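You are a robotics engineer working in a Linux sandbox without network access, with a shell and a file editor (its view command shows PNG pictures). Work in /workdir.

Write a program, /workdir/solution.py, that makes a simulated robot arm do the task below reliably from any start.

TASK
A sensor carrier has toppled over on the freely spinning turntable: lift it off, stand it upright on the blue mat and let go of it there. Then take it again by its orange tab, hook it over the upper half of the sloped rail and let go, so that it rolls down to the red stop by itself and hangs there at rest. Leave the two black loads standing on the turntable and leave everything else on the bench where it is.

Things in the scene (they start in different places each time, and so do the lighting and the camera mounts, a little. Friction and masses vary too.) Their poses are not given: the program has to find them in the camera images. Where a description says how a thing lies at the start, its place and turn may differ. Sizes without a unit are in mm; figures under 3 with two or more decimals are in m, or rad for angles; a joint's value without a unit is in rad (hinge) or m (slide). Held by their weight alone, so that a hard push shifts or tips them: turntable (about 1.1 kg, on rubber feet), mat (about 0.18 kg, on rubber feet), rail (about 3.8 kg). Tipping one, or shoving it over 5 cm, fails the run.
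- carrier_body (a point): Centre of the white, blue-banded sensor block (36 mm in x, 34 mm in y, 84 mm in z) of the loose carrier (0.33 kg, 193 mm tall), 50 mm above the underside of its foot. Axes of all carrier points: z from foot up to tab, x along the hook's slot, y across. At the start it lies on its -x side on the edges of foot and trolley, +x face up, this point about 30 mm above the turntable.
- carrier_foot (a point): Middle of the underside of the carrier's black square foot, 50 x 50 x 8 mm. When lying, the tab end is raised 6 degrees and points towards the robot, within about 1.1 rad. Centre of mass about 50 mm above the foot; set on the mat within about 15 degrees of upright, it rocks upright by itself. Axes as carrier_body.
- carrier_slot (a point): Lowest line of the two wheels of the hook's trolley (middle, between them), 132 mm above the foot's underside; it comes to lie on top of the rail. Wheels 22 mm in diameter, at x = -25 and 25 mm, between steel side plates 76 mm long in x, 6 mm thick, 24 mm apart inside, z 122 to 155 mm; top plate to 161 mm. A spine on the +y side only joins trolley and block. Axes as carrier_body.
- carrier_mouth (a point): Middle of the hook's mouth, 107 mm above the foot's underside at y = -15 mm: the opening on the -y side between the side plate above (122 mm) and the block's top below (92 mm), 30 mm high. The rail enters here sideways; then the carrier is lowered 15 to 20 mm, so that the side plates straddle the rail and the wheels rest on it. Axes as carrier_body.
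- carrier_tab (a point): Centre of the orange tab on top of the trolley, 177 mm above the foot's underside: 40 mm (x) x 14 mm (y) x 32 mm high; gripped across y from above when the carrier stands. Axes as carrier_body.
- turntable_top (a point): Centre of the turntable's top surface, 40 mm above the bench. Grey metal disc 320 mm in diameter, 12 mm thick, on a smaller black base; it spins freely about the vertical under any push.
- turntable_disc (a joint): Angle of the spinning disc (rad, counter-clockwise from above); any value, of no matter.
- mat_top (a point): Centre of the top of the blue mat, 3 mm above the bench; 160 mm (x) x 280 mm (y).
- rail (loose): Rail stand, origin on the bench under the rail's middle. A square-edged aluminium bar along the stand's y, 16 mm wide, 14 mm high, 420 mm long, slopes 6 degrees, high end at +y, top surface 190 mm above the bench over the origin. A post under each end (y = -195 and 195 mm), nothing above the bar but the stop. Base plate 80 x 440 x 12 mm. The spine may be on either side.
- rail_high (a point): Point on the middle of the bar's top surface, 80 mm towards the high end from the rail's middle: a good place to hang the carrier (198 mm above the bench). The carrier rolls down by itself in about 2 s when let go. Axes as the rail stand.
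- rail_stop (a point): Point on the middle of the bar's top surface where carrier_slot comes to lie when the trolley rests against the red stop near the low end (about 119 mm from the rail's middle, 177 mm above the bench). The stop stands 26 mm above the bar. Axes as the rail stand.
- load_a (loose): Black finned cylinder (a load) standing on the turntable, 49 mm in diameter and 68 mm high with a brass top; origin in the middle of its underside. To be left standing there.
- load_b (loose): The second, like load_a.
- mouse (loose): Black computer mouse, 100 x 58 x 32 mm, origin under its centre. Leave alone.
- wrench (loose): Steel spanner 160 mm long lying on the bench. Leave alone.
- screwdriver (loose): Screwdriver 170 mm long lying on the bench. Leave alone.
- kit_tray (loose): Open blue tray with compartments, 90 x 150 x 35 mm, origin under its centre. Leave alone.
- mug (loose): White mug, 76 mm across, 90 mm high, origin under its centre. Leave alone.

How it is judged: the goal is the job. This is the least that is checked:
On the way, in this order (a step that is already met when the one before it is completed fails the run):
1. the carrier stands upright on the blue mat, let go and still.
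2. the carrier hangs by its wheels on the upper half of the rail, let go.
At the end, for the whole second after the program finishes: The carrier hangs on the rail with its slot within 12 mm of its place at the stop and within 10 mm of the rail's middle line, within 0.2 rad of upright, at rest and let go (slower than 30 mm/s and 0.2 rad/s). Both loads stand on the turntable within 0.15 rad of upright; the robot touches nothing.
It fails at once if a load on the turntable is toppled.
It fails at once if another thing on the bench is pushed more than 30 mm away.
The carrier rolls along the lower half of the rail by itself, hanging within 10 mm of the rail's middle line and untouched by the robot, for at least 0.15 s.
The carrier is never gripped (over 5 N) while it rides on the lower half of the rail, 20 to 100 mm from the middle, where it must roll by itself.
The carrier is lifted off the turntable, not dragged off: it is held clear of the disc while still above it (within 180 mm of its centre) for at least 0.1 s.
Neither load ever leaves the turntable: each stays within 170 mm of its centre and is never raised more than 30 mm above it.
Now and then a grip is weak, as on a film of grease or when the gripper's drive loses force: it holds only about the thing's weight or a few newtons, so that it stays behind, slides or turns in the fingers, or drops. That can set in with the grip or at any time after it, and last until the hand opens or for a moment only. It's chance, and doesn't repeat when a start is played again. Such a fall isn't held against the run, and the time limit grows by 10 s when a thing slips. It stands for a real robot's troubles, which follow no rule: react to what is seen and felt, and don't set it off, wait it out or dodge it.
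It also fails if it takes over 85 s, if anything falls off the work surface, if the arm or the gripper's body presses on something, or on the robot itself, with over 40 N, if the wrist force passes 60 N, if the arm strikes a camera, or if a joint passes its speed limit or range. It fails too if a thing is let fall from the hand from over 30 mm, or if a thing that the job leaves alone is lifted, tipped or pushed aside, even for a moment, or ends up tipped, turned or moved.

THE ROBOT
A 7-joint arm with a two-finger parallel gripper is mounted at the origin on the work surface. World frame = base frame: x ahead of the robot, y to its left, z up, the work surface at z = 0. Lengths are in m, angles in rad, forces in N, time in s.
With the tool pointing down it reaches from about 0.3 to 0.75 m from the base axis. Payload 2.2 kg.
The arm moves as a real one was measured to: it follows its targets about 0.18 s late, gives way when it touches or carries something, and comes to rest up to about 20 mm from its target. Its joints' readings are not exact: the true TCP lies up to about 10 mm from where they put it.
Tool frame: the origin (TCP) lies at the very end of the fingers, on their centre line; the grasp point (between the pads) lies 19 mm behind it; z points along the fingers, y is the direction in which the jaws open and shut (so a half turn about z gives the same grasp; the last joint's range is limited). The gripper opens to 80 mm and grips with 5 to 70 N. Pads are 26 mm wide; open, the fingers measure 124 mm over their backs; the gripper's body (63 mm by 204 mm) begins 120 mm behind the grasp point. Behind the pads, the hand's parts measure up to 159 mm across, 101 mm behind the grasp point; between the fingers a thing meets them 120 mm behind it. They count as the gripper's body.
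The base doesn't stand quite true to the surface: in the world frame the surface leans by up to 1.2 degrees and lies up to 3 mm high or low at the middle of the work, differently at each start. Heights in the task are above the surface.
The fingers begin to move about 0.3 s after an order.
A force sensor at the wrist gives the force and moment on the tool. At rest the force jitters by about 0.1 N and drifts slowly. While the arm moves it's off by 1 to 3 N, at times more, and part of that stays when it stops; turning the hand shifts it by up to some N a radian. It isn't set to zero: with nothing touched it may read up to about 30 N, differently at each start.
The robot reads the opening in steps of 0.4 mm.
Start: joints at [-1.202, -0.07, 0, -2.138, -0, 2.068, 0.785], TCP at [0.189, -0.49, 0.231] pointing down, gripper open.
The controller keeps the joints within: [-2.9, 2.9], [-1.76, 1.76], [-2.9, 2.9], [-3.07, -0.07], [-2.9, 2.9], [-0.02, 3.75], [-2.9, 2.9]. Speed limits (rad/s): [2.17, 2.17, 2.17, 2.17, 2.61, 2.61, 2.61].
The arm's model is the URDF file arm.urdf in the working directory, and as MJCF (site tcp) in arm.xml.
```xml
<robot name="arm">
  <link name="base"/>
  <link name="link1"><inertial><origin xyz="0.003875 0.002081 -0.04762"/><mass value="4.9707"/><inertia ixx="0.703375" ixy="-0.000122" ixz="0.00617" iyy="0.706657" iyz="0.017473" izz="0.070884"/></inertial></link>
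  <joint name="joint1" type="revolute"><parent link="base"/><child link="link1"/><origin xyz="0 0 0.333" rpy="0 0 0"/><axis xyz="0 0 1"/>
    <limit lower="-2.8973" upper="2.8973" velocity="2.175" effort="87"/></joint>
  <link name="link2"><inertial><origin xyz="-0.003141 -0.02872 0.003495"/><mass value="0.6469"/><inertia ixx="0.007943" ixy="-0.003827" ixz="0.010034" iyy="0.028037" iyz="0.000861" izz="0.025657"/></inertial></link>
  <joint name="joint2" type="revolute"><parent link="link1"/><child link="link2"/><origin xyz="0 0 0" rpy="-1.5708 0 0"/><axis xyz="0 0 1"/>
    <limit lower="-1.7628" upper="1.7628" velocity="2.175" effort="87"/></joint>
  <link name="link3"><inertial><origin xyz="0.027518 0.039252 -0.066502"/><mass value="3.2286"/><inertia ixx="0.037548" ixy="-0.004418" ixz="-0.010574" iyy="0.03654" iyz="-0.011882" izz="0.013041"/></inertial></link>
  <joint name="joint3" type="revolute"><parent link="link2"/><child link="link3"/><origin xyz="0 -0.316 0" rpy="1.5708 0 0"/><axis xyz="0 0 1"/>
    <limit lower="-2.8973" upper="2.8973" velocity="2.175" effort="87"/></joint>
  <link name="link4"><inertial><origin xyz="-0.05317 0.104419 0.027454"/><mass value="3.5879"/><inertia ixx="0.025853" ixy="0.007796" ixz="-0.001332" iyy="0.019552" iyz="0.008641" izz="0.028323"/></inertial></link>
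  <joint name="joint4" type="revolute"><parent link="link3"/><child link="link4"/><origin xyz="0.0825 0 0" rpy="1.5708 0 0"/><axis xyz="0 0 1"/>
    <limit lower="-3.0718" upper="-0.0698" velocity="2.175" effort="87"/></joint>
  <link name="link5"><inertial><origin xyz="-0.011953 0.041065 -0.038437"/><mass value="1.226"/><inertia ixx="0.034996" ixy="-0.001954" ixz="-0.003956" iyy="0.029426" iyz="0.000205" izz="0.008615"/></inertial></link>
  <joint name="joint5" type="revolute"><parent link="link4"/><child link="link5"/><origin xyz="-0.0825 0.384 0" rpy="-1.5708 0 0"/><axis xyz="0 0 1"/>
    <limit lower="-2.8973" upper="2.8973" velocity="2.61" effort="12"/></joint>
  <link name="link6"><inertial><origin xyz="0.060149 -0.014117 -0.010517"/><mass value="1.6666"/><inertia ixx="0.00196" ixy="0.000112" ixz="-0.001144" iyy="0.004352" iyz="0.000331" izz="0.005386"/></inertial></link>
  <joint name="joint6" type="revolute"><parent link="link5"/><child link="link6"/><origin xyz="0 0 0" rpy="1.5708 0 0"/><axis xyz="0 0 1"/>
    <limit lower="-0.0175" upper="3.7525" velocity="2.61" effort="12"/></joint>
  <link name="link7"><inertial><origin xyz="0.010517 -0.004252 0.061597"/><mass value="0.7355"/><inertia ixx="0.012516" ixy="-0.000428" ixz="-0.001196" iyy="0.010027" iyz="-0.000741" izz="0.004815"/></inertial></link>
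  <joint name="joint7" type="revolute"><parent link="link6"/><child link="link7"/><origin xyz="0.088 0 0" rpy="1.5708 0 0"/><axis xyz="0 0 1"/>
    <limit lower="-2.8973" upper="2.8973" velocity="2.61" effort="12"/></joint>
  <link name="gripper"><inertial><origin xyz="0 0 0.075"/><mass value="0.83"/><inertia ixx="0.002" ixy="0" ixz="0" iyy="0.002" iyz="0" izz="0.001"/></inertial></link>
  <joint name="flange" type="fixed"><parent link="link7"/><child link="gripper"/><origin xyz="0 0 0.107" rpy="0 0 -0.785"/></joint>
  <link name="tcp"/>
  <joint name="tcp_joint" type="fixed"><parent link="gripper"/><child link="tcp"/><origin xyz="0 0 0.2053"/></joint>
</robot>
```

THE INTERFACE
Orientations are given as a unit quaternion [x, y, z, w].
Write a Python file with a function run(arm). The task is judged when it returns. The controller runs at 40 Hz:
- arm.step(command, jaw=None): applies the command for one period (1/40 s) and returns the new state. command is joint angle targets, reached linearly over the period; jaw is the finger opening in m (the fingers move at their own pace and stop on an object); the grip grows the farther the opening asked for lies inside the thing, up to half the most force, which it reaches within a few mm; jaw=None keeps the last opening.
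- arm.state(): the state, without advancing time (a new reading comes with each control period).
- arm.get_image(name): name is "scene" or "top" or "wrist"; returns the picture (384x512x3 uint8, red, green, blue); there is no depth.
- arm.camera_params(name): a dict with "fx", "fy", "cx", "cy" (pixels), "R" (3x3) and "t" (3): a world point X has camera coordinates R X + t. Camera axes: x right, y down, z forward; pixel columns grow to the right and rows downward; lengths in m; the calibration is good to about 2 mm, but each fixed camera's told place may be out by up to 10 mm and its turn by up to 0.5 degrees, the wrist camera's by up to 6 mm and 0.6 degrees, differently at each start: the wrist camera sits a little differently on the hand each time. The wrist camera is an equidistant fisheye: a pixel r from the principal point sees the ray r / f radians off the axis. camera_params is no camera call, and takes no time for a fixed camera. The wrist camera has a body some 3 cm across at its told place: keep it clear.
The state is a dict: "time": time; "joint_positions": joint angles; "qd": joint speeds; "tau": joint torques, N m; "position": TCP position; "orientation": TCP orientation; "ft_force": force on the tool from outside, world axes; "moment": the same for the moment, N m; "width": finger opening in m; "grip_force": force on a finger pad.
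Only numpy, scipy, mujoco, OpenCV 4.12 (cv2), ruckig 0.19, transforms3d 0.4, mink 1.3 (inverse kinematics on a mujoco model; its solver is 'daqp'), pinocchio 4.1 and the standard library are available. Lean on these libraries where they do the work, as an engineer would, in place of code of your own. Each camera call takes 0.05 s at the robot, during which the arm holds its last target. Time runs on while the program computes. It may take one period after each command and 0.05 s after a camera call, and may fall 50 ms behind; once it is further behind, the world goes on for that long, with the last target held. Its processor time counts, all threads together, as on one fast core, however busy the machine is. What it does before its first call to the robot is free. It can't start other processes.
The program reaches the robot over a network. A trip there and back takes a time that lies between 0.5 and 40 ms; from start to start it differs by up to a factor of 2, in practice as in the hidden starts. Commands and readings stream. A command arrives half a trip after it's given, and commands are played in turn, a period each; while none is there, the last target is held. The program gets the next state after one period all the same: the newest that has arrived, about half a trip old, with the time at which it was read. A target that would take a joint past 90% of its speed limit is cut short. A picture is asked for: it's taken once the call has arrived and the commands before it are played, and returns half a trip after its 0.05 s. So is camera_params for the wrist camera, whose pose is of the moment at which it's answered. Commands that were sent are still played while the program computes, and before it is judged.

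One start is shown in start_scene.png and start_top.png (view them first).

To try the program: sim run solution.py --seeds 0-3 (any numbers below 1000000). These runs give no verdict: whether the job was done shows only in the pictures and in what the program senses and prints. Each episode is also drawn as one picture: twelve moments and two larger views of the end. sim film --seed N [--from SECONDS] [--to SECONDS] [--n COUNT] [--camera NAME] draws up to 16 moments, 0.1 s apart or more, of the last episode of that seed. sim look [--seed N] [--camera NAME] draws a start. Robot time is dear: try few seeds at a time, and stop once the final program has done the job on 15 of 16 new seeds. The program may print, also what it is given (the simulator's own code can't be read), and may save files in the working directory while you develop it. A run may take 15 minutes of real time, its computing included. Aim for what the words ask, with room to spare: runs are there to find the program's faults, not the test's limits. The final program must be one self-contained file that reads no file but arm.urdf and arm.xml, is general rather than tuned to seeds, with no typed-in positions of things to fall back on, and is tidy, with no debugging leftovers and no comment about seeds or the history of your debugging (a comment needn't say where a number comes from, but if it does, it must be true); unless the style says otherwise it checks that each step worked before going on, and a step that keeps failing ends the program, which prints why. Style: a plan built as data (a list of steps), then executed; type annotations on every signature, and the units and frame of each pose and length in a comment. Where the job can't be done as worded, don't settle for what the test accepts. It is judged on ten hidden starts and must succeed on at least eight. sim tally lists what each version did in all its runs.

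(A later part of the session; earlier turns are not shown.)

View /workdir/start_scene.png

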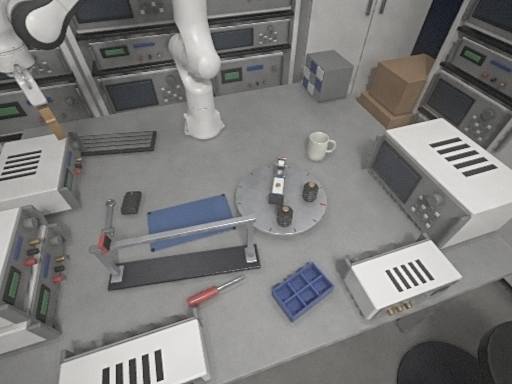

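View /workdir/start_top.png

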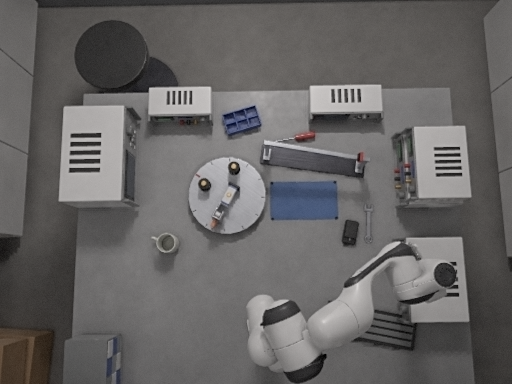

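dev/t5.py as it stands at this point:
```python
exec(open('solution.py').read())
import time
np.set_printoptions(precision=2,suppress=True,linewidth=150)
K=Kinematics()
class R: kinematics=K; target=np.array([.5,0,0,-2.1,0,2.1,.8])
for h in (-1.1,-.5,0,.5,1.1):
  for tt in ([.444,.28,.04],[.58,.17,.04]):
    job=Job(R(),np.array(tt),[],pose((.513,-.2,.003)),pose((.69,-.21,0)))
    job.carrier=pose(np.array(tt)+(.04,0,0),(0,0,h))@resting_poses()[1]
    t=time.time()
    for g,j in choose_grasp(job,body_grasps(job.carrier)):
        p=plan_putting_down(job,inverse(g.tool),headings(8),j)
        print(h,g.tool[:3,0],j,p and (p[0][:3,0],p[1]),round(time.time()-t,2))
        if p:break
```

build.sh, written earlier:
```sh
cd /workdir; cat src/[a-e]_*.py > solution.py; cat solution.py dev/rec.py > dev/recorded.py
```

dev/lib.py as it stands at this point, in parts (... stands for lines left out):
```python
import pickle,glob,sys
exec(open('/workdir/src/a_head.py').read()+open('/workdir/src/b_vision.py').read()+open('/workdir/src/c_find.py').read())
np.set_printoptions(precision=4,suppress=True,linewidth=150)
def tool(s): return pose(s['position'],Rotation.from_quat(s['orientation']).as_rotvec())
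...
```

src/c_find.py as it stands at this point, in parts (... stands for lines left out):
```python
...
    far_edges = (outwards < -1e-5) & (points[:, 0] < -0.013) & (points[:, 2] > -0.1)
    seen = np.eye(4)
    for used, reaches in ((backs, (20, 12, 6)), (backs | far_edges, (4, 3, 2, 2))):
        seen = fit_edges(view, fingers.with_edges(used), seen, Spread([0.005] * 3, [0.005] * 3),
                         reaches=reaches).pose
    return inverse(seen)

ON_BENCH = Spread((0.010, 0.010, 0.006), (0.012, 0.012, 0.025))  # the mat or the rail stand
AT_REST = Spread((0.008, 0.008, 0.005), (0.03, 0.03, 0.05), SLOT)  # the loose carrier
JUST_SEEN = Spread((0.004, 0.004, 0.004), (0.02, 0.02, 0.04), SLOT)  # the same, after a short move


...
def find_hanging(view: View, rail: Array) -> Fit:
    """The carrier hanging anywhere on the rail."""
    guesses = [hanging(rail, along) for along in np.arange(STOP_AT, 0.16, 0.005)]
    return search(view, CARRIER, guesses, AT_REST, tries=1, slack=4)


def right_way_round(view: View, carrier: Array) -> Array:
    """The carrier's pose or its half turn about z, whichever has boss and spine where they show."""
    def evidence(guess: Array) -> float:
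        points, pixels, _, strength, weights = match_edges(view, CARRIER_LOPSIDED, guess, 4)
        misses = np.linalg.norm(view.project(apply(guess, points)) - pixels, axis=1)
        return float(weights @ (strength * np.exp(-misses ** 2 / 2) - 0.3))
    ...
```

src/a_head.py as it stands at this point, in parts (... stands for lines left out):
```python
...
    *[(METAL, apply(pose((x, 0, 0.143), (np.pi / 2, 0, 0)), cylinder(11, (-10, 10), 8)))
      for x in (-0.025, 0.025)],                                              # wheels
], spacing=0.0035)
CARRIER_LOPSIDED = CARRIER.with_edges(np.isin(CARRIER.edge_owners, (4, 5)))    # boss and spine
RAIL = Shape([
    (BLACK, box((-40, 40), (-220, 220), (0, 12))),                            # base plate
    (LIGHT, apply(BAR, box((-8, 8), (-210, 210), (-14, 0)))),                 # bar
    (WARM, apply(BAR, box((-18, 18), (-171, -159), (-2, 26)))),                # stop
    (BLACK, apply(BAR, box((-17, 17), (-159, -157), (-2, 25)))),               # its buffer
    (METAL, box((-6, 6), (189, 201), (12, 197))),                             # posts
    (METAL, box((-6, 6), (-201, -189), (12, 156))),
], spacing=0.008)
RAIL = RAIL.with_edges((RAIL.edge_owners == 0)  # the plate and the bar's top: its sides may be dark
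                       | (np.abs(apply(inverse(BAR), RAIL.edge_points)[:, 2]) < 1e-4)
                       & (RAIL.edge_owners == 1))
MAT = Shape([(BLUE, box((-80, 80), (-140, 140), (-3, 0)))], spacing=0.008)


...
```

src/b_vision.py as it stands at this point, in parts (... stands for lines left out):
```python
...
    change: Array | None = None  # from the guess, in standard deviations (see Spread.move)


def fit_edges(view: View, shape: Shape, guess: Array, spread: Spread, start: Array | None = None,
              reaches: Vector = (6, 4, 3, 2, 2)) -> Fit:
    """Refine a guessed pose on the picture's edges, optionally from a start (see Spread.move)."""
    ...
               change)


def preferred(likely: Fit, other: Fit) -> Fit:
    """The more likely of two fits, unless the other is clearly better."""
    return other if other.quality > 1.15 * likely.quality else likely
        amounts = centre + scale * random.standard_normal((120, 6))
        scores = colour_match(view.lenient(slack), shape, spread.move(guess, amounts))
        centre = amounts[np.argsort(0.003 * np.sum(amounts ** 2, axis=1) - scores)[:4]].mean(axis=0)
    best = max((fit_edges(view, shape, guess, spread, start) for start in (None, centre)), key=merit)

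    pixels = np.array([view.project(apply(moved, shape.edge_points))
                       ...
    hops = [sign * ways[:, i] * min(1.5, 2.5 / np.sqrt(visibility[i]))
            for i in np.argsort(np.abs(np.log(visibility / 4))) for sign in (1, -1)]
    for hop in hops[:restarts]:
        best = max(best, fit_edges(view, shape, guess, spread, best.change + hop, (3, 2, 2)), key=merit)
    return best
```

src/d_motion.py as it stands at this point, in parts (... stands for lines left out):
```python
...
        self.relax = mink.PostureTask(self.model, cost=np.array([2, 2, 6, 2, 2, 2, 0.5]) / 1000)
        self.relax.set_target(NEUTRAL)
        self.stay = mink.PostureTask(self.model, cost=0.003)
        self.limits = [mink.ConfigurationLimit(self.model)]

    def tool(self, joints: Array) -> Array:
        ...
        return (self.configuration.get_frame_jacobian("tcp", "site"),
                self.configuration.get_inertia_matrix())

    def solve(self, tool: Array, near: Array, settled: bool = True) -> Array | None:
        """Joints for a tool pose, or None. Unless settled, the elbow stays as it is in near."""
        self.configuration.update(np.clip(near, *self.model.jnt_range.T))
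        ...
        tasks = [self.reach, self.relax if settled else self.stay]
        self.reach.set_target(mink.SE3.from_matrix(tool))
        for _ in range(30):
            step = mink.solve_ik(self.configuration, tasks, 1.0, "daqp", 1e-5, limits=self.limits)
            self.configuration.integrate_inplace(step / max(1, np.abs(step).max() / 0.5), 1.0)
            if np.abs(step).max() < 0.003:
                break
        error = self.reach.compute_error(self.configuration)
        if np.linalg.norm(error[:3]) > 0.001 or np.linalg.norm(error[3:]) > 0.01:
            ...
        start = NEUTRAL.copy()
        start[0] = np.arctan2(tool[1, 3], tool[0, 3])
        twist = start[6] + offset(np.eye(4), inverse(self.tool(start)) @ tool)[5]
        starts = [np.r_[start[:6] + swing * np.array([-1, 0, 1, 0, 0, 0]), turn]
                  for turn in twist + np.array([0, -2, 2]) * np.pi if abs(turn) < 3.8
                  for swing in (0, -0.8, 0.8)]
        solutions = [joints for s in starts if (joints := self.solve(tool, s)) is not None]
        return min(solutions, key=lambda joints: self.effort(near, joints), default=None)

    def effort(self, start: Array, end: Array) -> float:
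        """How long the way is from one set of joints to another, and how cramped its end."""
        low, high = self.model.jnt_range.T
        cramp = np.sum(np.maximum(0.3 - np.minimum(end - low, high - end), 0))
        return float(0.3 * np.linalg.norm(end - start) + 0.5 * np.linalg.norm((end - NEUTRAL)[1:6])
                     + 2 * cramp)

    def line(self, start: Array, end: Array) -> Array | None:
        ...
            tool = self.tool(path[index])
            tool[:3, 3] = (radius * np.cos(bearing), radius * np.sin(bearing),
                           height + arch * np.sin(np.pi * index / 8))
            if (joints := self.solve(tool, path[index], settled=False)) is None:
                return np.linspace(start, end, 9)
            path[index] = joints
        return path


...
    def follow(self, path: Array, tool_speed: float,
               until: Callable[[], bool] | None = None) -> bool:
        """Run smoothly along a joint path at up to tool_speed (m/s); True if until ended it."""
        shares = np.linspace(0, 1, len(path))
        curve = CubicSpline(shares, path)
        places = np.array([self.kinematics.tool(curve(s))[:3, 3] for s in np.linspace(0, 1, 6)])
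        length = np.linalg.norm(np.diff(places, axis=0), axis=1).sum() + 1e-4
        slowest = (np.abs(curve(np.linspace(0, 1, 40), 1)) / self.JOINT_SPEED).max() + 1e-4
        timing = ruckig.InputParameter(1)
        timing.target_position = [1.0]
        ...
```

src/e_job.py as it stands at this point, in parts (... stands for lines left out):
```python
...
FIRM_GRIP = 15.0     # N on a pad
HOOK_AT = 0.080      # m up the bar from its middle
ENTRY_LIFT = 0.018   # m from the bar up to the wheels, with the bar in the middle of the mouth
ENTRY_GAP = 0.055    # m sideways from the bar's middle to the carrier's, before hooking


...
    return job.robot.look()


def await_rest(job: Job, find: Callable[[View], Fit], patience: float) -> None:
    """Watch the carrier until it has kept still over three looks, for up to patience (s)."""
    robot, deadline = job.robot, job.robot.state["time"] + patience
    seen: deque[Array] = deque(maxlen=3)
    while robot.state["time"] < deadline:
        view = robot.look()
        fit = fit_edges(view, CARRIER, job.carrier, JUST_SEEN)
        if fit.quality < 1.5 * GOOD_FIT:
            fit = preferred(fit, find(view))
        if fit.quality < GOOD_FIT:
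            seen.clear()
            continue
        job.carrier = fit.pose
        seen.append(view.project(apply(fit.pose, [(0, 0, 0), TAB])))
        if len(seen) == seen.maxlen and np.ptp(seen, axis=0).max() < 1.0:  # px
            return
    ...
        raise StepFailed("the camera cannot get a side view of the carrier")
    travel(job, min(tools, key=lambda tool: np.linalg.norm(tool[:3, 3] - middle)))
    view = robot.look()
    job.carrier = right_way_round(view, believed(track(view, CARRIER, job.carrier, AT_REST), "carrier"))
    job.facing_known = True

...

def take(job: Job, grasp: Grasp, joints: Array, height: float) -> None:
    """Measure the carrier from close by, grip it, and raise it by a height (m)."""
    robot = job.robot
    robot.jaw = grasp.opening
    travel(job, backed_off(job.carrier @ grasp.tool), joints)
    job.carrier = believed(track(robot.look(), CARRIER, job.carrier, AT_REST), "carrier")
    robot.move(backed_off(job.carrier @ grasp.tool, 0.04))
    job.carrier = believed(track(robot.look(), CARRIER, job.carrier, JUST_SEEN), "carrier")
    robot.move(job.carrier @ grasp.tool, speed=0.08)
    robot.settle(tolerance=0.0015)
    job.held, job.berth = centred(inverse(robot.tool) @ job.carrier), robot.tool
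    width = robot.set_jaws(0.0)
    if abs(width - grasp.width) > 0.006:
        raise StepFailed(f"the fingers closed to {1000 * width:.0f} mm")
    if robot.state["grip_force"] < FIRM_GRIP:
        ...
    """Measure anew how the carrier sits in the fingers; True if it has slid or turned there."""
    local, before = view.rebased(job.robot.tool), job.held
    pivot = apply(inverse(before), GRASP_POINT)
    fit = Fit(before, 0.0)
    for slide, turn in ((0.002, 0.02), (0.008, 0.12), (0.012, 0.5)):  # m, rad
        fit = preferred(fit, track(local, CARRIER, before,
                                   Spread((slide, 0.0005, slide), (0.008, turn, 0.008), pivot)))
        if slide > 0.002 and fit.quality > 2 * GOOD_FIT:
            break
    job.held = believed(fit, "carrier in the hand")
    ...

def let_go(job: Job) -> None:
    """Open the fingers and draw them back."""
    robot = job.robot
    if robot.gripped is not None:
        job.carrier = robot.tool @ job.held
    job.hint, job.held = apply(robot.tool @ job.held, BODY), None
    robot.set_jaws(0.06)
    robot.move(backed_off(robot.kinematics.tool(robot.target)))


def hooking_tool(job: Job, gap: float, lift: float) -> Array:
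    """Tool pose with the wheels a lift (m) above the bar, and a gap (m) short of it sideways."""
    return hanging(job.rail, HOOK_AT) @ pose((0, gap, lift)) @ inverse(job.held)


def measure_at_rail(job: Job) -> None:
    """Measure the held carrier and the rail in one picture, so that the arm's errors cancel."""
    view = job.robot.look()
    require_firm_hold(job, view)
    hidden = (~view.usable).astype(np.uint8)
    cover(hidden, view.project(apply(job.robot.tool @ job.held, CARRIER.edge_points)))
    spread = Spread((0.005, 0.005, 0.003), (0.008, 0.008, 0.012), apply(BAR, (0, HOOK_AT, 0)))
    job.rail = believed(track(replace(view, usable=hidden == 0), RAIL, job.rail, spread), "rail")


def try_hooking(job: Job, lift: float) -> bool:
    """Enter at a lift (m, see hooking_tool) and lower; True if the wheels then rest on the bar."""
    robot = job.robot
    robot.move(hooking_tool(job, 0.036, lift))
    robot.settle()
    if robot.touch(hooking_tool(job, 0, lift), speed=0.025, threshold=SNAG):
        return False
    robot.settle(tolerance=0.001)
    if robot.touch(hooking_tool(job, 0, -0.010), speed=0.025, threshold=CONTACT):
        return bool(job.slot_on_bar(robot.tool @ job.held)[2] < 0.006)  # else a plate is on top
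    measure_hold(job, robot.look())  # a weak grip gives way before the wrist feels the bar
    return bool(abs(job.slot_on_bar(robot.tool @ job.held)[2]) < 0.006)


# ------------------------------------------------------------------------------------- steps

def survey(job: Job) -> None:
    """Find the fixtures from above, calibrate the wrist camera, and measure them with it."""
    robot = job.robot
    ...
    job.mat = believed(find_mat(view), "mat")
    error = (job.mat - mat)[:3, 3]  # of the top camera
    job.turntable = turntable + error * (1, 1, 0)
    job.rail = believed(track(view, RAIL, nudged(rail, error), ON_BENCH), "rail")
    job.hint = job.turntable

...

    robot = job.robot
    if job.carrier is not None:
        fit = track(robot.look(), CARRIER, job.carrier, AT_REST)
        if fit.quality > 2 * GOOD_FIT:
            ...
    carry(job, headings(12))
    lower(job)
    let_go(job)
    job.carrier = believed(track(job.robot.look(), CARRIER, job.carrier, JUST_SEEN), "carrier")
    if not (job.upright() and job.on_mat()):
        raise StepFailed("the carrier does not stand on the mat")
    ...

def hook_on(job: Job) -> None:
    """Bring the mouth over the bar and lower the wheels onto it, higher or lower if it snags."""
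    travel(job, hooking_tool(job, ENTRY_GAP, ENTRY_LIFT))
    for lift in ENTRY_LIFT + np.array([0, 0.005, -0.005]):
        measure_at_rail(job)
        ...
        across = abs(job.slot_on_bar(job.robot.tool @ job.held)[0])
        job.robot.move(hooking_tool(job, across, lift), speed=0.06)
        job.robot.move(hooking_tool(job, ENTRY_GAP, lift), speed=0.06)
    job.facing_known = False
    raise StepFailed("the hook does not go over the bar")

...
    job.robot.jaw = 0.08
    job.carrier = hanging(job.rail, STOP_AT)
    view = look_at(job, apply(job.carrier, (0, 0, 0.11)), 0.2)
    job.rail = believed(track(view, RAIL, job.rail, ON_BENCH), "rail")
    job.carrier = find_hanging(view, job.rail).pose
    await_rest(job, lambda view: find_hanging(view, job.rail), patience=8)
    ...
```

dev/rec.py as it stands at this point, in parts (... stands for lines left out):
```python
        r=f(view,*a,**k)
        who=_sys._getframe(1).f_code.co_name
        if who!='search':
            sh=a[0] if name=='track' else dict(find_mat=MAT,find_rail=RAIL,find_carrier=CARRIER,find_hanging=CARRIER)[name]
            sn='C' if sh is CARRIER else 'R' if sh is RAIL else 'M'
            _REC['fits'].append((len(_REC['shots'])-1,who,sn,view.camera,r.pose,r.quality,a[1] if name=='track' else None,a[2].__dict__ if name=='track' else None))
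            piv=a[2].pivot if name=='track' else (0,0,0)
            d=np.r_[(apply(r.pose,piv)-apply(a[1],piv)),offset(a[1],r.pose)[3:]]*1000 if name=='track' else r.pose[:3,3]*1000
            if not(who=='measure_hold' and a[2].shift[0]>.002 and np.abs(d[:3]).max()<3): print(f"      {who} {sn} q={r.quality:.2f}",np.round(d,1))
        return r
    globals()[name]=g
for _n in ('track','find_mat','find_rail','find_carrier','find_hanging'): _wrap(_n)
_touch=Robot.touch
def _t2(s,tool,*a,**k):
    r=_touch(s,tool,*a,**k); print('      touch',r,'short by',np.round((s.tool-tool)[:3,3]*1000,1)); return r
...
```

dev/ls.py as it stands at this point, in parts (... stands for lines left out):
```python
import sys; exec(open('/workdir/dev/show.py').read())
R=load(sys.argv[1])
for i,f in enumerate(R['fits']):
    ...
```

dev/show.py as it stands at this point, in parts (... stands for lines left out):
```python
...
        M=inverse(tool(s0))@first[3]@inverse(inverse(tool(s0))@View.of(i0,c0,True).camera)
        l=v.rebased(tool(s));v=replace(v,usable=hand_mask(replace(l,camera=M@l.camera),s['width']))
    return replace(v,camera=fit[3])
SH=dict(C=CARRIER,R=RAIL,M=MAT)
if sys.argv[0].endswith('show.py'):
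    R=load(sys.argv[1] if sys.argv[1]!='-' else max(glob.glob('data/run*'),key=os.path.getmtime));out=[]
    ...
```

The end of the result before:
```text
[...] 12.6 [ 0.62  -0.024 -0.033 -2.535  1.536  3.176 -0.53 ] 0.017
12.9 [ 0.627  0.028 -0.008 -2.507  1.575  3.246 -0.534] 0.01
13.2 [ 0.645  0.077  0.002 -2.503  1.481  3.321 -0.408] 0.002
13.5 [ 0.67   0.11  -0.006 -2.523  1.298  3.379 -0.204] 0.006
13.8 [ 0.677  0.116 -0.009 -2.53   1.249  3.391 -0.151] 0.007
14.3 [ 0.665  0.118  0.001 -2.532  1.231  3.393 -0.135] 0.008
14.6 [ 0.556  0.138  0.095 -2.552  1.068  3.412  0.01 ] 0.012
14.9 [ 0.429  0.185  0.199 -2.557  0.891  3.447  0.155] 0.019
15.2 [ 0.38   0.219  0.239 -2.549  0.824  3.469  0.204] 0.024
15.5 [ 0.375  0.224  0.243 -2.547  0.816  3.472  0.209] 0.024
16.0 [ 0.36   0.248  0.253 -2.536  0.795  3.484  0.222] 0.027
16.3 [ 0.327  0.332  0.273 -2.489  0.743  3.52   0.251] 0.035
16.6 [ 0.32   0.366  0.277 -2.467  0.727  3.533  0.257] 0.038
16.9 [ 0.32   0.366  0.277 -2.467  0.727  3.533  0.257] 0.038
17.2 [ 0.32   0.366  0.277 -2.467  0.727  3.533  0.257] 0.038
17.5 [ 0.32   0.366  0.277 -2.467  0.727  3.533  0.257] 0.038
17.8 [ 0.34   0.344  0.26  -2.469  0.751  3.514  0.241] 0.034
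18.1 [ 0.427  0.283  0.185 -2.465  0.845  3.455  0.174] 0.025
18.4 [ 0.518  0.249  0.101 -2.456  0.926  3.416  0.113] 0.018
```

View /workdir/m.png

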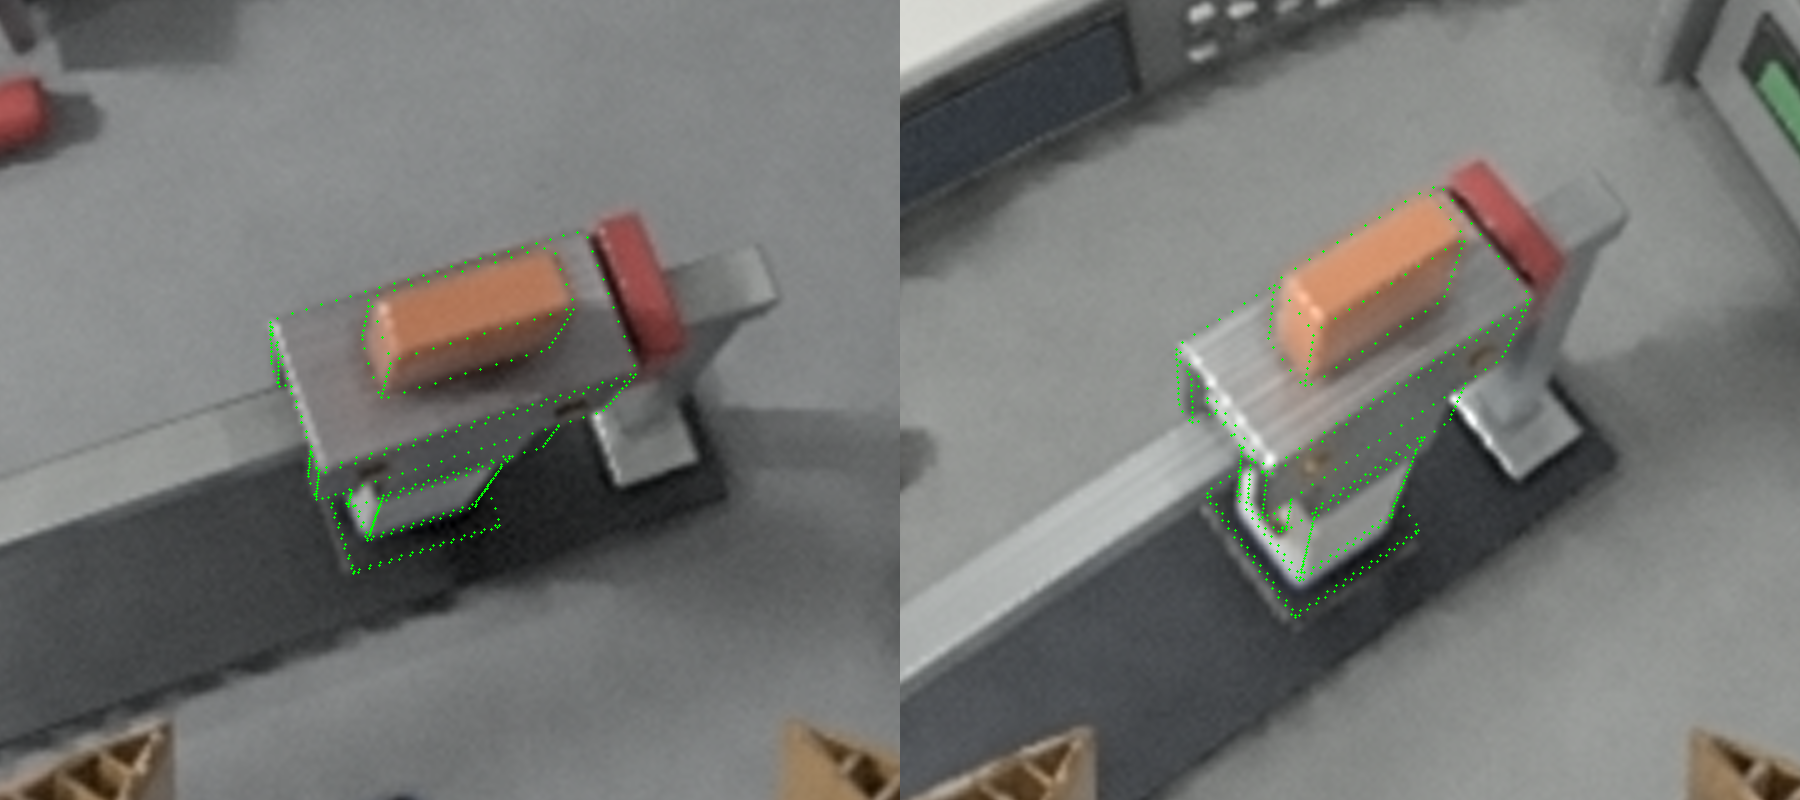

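```bash
cd /workdir; python - <<'E'
exec(open('dev/ed.py').read())
between('src/a_head.py','CARRIER_LOPSIDED','RAIL = Shape','''CARRIER_LOPSIDED = CARRIER.with_edges(np.isin(CARRIER.edge_owners, (4, 5)))    # boss and spine
CARRIER_TOP = Shape([(METAL, CARRIER.solids[8]), (WARM, CARRIER.solids[9])], spacing=0.002)
CARRIER_TOP = CARRIER_TOP.with_edges(CARRIER_TOP.edge_points[:, 2] > 0.1605)   # clear from above
''')
between('src/a_head.py','RAIL = RAIL.with_edges','MAT = Shape','''BAR_TOP_EDGES = (RAIL.edge_owners == 1) & (apply(inverse(BAR), RAIL.edge_points)[:, 2] > -1e-4)
RAIL_BAR = RAIL.with_edges(BAR_TOP_EDGES)   # its sides may be as dark as the plate behind them
RAIL = RAIL.with_edges(BAR_TOP_EDGES | (RAIL.edge_owners == 0))
''')
between('src/b_vision.py','def fit_edges','def preferred','''def fit_edges(views: Sequence[View], shape: Shape, guess: Array, spread: Spread,
              start: Array | None = None, reaches: Vector = (6, 4, 3, 2, 2)) -> Fit:
    """Refine a guessed pose on the pictures' edges, optionally from a start (see Spread.move)."""
    change, found = np.zeros(6) if start is None else start, 0.0
    for reach in reaches:
        matches = [match_edges(view, shape, spread.move(guess, change), reach) for view in views]
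        _, pixels, normals, strength, weights = map(np.concatenate, zip(*matches))
        if len(pixels) < 12:
            return Fit(guess, 0.0, np.zeros(6))

        def misses(amounts: Array) -> Array:
            moved = spread.move(guess, amounts)
            drawn = [view.project(apply(moved, match[0])) for view, match in zip(views, matches)]
            return np.sum((np.concatenate(drawn) - pixels) * normals, axis=1)

        def residuals(amounts: Array) -> Array:
            miss = misses(amounts)
            return np.r_[weights * strength * miss / np.sqrt(1.5 * reach + 14 * miss ** 2 / reach),
                         amounts]

        change = least_squares(residuals, change, method="lm", ftol=1e-3, max_nfev=40).x
        hits = np.minimum(2.5 * strength, 1) * np.exp(-misses(change) ** 2)
        found = float(np.average(hits, weights=weights))
    result = spread.move(guess, change)
    colours = colour_match(views[-1], shape, result[None], occlusion=True)[0]
    return Fit(result, found * float(colours), change)


''')
sub('src/b_vision.py',("fit_edges(view, shape","fit_edges([view], shape"))
sub('src/c_find.py',("fit_edges(view,","fit_edges([view],"),("search(view, CARRIER, guesses, AT_REST, tries=1, slack=4)","search(view, CARRIER_TOP, guesses, FROM_ABOVE, tries=1, slack=2)"),
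("JUST_SEEN =","FROM_ABOVE = Spread((0.008, 0.008, 0.004), (0.015, 0.015, 0.05), TAB)  # standing or hanging\nJUST_SEEN ="))
sub('src/d_motion.py',("        self.limits =","        self.pass_by = mink.FrameTask(\"tcp\", \"site\", position_cost=0.15, orientation_cost=0.01)\n        self.limits ="),
('''            if (joints := self.solve(tool, path[index], settled=False)) is None:
                return np.linspace(start, end, 9)
            path[index] = joints
''','''            self.pass_by.set_target(mink.SE3.from_matrix(tool))
            self.stay.set_target(path[index])
            for _ in range(3):
                self._improve([self.pass_by, self.stay])
            path[index] = self.configuration.q
'''),
('''            step = mink.solve_ik(self.configuration, tasks, 1.0, "daqp", 1e-5, limits=self.limits)
            self.configuration.integrate_inplace(step / max(1, np.abs(step).max() / 0.5), 1.0)
            if np.abs(step).max() < 0.003:
''','''            if self._improve(tasks) < 0.003:
'''),
('''    def solve(self''','''    def _improve(self, tasks: Sequence[mink.Task]) -> float:
        """Take one step towards meeting the tasks; returns its size (rad)."""
        step = mink.solve_ik(self.configuration, tasks, 1.0, "daqp", 1e-5, limits=self.limits)
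        size = float(np.abs(step).max())
        self.configuration.integrate_inplace(step / max(1, size / 0.5), 1.0)
        return size

    def solve(self'''),
('''        starts = [np.r_[start[:6] + swing * np.array([-1, 0, 1, 0, 0, 0]), turn]
                  for turn in twist + np.array([0, -2, 2]) * np.pi if abs(turn) < 3.8
                  for swing in (0, -0.8, 0.8)]
        solutions = [joints for s in starts if (joints := self.solve(tool, s)) is not None]
        return min(solutions, key=lambda joints: self.effort(near, joints), default=None)
''','''        solutions = [self.solve(tool, np.r_[start[:6] + (-swing, 0, swing, 0, 0, 0), turn], not swing)
                     for turn in twist + np.array([0, -2, 2]) * np.pi if abs(turn) < 3.8
                     for swing in (0, -0.8, 0.8)]
        return min((joints for joints in solutions if joints is not None),
                   key=lambda joints: self.effort(near, joints), default=None)
'''),
('''        return float(0.3 * np.linalg.norm(end - start) + 0.5 * np.linalg.norm((end - NEUTRAL)[1:6])
                     + 2 * cramp)''','''        agility = np.linalg.svd(self.jacobian_and_inertia(end)[0], compute_uv=False)[-1]
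        return float(0.3 * np.linalg.norm(end - start) + 0.5 * np.linalg.norm((end - NEUTRAL)[1:6])
                     + 2 * cramp + 0.02 / (agility + 0.01))'''),
('''        shares = np.linspace(0, 1, len(path))
        curve = CubicSpline(shares, path)
''','''        stages = np.r_[0, np.cumsum(np.linalg.norm(np.diff(path, axis=0), axis=1) + 1e-6)]
        curve = CubicSpline(stages / stages[-1], path)
'''),
('''        places = np.array([self.kinematics.tool(curve(s))[:3, 3] for s in np.linspace(0, 1, 6)])
        length = np.linalg.norm(np.diff(places, axis=0), axis=1).sum() + 1e-4
''','''        places = np.array([self.kinematics.tool(curve(s))[:3, 3] for s in np.linspace(0, 1, 6)])
        length = 5 * np.linalg.norm(np.diff(places, axis=0), axis=1).max() + 1e-4
'''))
sub('src/e_job.py',("fit_edges(view, CARRIER, job.carrier, JUST_SEEN)\n        if fit.quality < 1.5 * GOOD_FIT:","fit_edges([view], clearest(view, job.carrier), job.carrier, JUST_SEEN)\n        if fit.quality < 1.5 * GOOD_FIT:"),
("apply(fit.pose, [(0, 0, 0), TAB])","apply(fit.pose, [SLOT, TAB])"),
('''def await_rest''','''def clearest(view: View, carrier: Array) -> Shape:
    """The part of the carrier to fit in a view: seen down its z axis, only its top shows well."""
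    sight = unit(apply(inverse(carrier), view.camera[:3, 3]) - TAB)
    return CARRIER_TOP if sight[2] > 0.85 and lean(carrier) < 0.3 else CARRIER


def measure_loose(job: Job, view: View, spread: Spread) -> Fit:
    """Fit the loose carrier near its known pose; one that stands is taken to stand square."""
    guess = job.carrier
    if job.upright() and not job.hangs():
        turn = Rotation.align_vectors([job.mat[:3, 2]], [guess[:3, 2]])[0].as_rotvec()
        guess = pinned(nudged(guess, (0, 0, 0), turn), SLOT, apply(guess, SLOT))
    shape = clearest(view, guess)
    return track(view, shape, guess, FROM_ABOVE if shape is CARRIER_TOP else spread)


def await_rest'''),
('believed(track(view, CARRIER, job.carrier, AT_REST), "carrier")','believed(measure_loose(job, view, AT_REST), "carrier")'),
('track(robot.look(), CARRIER, job.carrier, AT_REST)','measure_loose(job, robot.look(), AT_REST)'),
('track(robot.look(), CARRIER, job.carrier, JUST_SEEN)','measure_loose(job, robot.look(), JUST_SEEN)'),
('track(job.robot.look(), CARRIER, job.carrier, JUST_SEEN)','track(job.robot.look(), CARRIER, job.carrier, JUST_SEEN)'),
("fit = preferred(fit, track(local, CARRIER, before,","fit = preferred(fit, track(local, shape, before,"),
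("    fit = Fit(before, 0.0)\n","    shape, fit = CARRIER_TOP if pivot[2] > SLOT[2] else CARRIER, Fit(before, 0.0)\n"),
("        if slide > 0.002 and fit.quality > 2 * GOOD_FIT:","        if fit.quality > (2.4 if slide < 0.005 else 1.8) * GOOD_FIT:"),
("> 0.15)","> 0.2)"),
("ENTRY_GAP = 0.055    # m sideways from the bar's middle to the carrier's, before hooking","FAR_GAP = 0.115      # m sideways from the bar's middle to the carrier's, for the first look\nNEAR_GAP = 0.040     # m, the same for the second look and before entering"),
('''    job.rail = believed(track(view, RAIL, nudged(rail, error), ON_BENCH), "rail")''','''    level = Rotation.align_vectors([job.mat[:3, 2]], [rail[:3, 2]])[0].as_rotvec()
    job.rail = believed(track(view, RAIL, nudged(rail, error, level), LEVELLED), "rail")'''),
('''track(view, RAIL, job.rail, ON_BENCH)''','''track(view, RAIL, job.rail, LEVELLED)'''),
('''    robot.move(hooking_tool(job, 0.036, lift))
''','''    robot.move(hooking_tool(job, NEAR_GAP - 0.004, lift))
'''),
)
sub('src/c_find.py',("AT_REST =","LEVELLED = Spread((0.007, 0.007, 0.003), (0.007, 0.007, 0.02))  # the rail, given the bench's lean\nAT_REST ="))
between('src/e_job.py','def hooking_tool','def try_hooking','''def hooking_tool(job: Job, gap: float, lift: float) -> Array:
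    """Tool pose with the wheels a lift (m) above the bar, and a gap (m) short of it sideways.

    The hand leans with the bar, and no more if the carrier has sagged back towards the vertical.
    """
    goal = hanging(job.rail, HOOK_AT) @ pose((0, gap, lift))
    hand = frame((0, 0, 0), np.sign(job.held[0, 0]) * goal[:3, 0], -goal[:3, 2])
    return pinned(hand, apply(job.held, SLOT), apply(goal, SLOT))


def look_past_carrier(job: Job) -> View:
    """Check the hold, and return the wrist view with the held carrier masked out."""
    view = job.robot.look()
    require_firm_hold(job, view)
    hidden = (~view.usable).astype(np.uint8)
    cover(hidden, view.project(apply(job.robot.tool @ job.held, CARRIER.edge_points)))
    return replace(view, usable=hidden == 0)


def measure_bar(job: Job) -> None:
    """Close in on the bar from the far gap; the parallax between the two looks gives its height."""
    spread = Spread((0.005, 0.005, 0.006), (0.008, 0.008, 0.012), apply(BAR, (0, HOOK_AT, 0)))
    far = look_past_carrier(job)
    guess = fit_edges([far], RAIL_BAR, job.rail, spread, reaches=(9, 6, 4, 3)).pose
    job.robot.move(hooking_tool(job, NEAR_GAP, ENTRY_LIFT))
    views = [far, look_past_carrier(job)]
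    fits = [fit_edges(views, RAIL_BAR, job.rail, spread)] + [
        fit_edges(views, RAIL_BAR, nudged(guess, height * UP), spread) for height in (-0.006, 0, 0.006)]
    job.rail = believed(max(fits, key=lambda fit: fit.quality), "bar")


''')
between('src/e_job.py','    travel(job, hooking_tool(job, ENTRY_GAP','    job.facing_known = False','''    robot = job.robot
    travel(job, hooking_tool(job, FAR_GAP, ENTRY_LIFT))
    measure_bar(job)
    for lift in ENTRY_LIFT + np.array([0, -0.005, 0.005]):
        if try_hooking(job, lift):
            return
        across = abs(job.slot_on_bar(robot.tool @ job.held)[0])
        robot.move(hooking_tool(job, across, lift), speed=0.06)
        robot.move(hooking_tool(job, NEAR_GAP, lift), speed=0.06)
        require_firm_hold(job, robot.look())
''')
sub('dev/rec.py',("sn='C' if sh is CARRIER else","sn='C' if sh is CARRIER else 'T' if sh is CARRIER_TOP else"),("find_hanging=CARRIER)","find_hanging=CARRIER_TOP)"),
("_touch=Robot","""_mb=measure_bar
def measure_bar(job):
    a=job.rail; _mb(job); p=apply(BAR,(0,HOOK_AT,0)); print('      bar',np.round(1000*(apply(job.rail,p)-apply(a,p)),1),np.round(offset(a,job.rail)[3:]*1000)); _REC.setdefault('bar',[]).append((len(_REC['shots'])-1,a,job.rail,job.held,job.robot.mount))
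_touch=Robot"""))
sub('dev/show.py',("C=CARRIER,","C=CARRIER,T=CARRIER_TOP,"),("f[2]=='C'","f[2] in 'CT'"))
E
sh build.sh; python dev/t5.py; cat > dev/t8.py <<'E'
import sys; exec(open('/workdir/dev/show.py').read())
for fn in sorted(glob.glob('data/run*')):
    R=load(fn);print(fn)
    for i,f in enumerate(R['fits']):
        if f[6] is None or f[2]!='C': continue
        v=getview(R,f);sp=Spread(**f[7])
        if f[1] in('measure_hold','check_hold') and sp.pivot[2]>.14 and sp.shift[0]<.004:
            g0=pose((0,0,.167),(np.pi,0,0) if f[6][0,0]>0 else (0,np.pi,0));pv=(0,0,.186)
            o=[]
            for s,t in ((.002,.02),(.008,.12),(.012,.5)):
                g=track(v,CARRIER_TOP,g0,Spread((s,.0005,s),(.008,t,.008),pv));o+=[round(g.quality,2),((apply(g.pose,pv)-apply(g0,pv))*1000).round(1)[[0,2]],round(offset(g0,g.pose)[4],2)]
            print(i,'hold',*o)
        elif f[1] in('take','locate') and lean(f[4])<.2:
            g=track(v,clearest(v,f[6]),f[6],FROM_ABOVE);print(i,f[1],clearest(v,f[6]) is CARRIER_TOP,round(g.quality,2),apply(g.pose,TAB)*1000,apply(f[4],TAB)*1000)
E
python dev/t8.py
```

```text
data/run_221695259.pkl
12 take True 0.78 [ 487.447 -225.859  179.808] [ 487.453 -226.398  179.662]
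13 take True 0.74 [ 487.796 -224.525  178.514] [ 487.785 -225.096  177.885]
14 hold 0.55 [1.1 0.6] 0.0 0.62 [0.3 3.6] -0.01 0.63 [1.9 0.8] -0.04
16 hold 0.58 [0.9 0.6] 0.0 0.64 [0.5 2.8] -0.0 0.63 [0.3 3.3] -0.01
data/run_222002753.pkl
data/run_222220369.pkl
13 take True 0.68 [388.844 -87.1   174.095] [388.738 -87.791 175.237]
14 take True 0.64 [389.188 -85.9   172.638] [388.865 -86.257 173.78 ]
15 hold 0.53 [2.3 0.3] 0.0 0.58 [ 2.4 -0.6] 0.01 0.61 [5.3 0.3] -0.13
17 hold 0.42 [2.  0.4] 0.0 0.64 [1.4 6.9] 0.02 0.77 [0.7 8. ] -0.03
data/run_222221648.pkl
13 take True 0.76 [ 359.582 -229.13   176.21 ] [ 359.521 -229.487  175.405]
14 take True 0.74 [ 359.369 -228.924  172.647] [ 359.467 -228.68   173.265]
15 hold 0.61 [0.6 0.6] -0.0 0.67 [0.1 2.7] -0.01 0.66 [0.1 2.8] -0.01
18 hold 0.71 [0.4 0.5] -0.0 0.73 [0.  2.3] -0.0 0.74 [-0.1  2.6] -0.0
data/run_222274621.pkl
13 take True 0.71 [ 381.246 -186.873  182.776] [ 381.227 -186.997  181.894]
14 take True 0.73 [ 381.609 -185.592  180.736] [ 381.604 -186.306  180.091]
15 hold 0.63 [0.8 0.8] -0.0 0.65 [0.4 2.1] -0.01 0.65 [0.7 2. ] -0.03
18 locate True 0.71 [ 382.422 -186.464  182.275] [ 382.444 -186.898  181.692]
19 take True 0.78 [ 382.088 -188.046  179.34 ] [ 382.104 -188.404  178.894]
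20 take True 0.73 [ 382.62  -187.157  178.6  ] [ 382.687 -187.097  178.668]
21 locate True 0.78 [ 381.948 -188.693  179.195] [ 381.959 -188.881  179.084]
22 take True 0.79 [ 382.322 -188.172  178.995] [ 382.417 -188.38   178.993]
23 take True 0.72 [ 382.601 -186.931  178.973] [ 382.524 -187.167  178.669]
24 hold 0.62 [0.9 0.7] -0.0 0.64 [0.9 1.2] -0.01 0.64 [1.  0.9] -0.01
27 hold 0.61 [1.2 0.9] -0.0 0.64 [-0.8  4.6] -0.0 0.64 [-0.9  5.1] -0.0
30 hold 0.48 [-0.3 -0.1] -0.0 0.56 [-0.6  5. ] -0.07 0.56 [1.1 3.2] -0.17
33 hold 0.49 [-0.8 -0.2] -0.0 0.46 [-1.   0.5] -0.02 0.58 [1.4 2.7] -0.28
36 locate True 0.7 [ 382.387 -204.389  183.069] [ 382.491 -194.594  181.038]
38 take True 0.71 [ 383.329 -205.077  181.571] [ 383.629 -192.759  179.621]
39 take True 0.73 [ 383.58  -204.042  180.679] [ 383.732 -192.193  179.239]
40 hold 0.22 [0.5 0.1] 0.0 0.81 [-9.  -3.2] -0.07 0.25 [-2.  -0.3] -0.03
43 hold 0.17 [-0. -0.] 0.0 0.76 [-9.3 -2.7] -0.06 0.23 [-1.6 -1.3] -0.01
Traceback (most recent call last):
  File "/workdir/dev/t5.py", line 11, in <module>
    for g,j in choose_grasp(job,body_grasps(job.carrier)):
               ^^^^^^^^^^^^
NameError: name 'choose_grasp' is not defined
```

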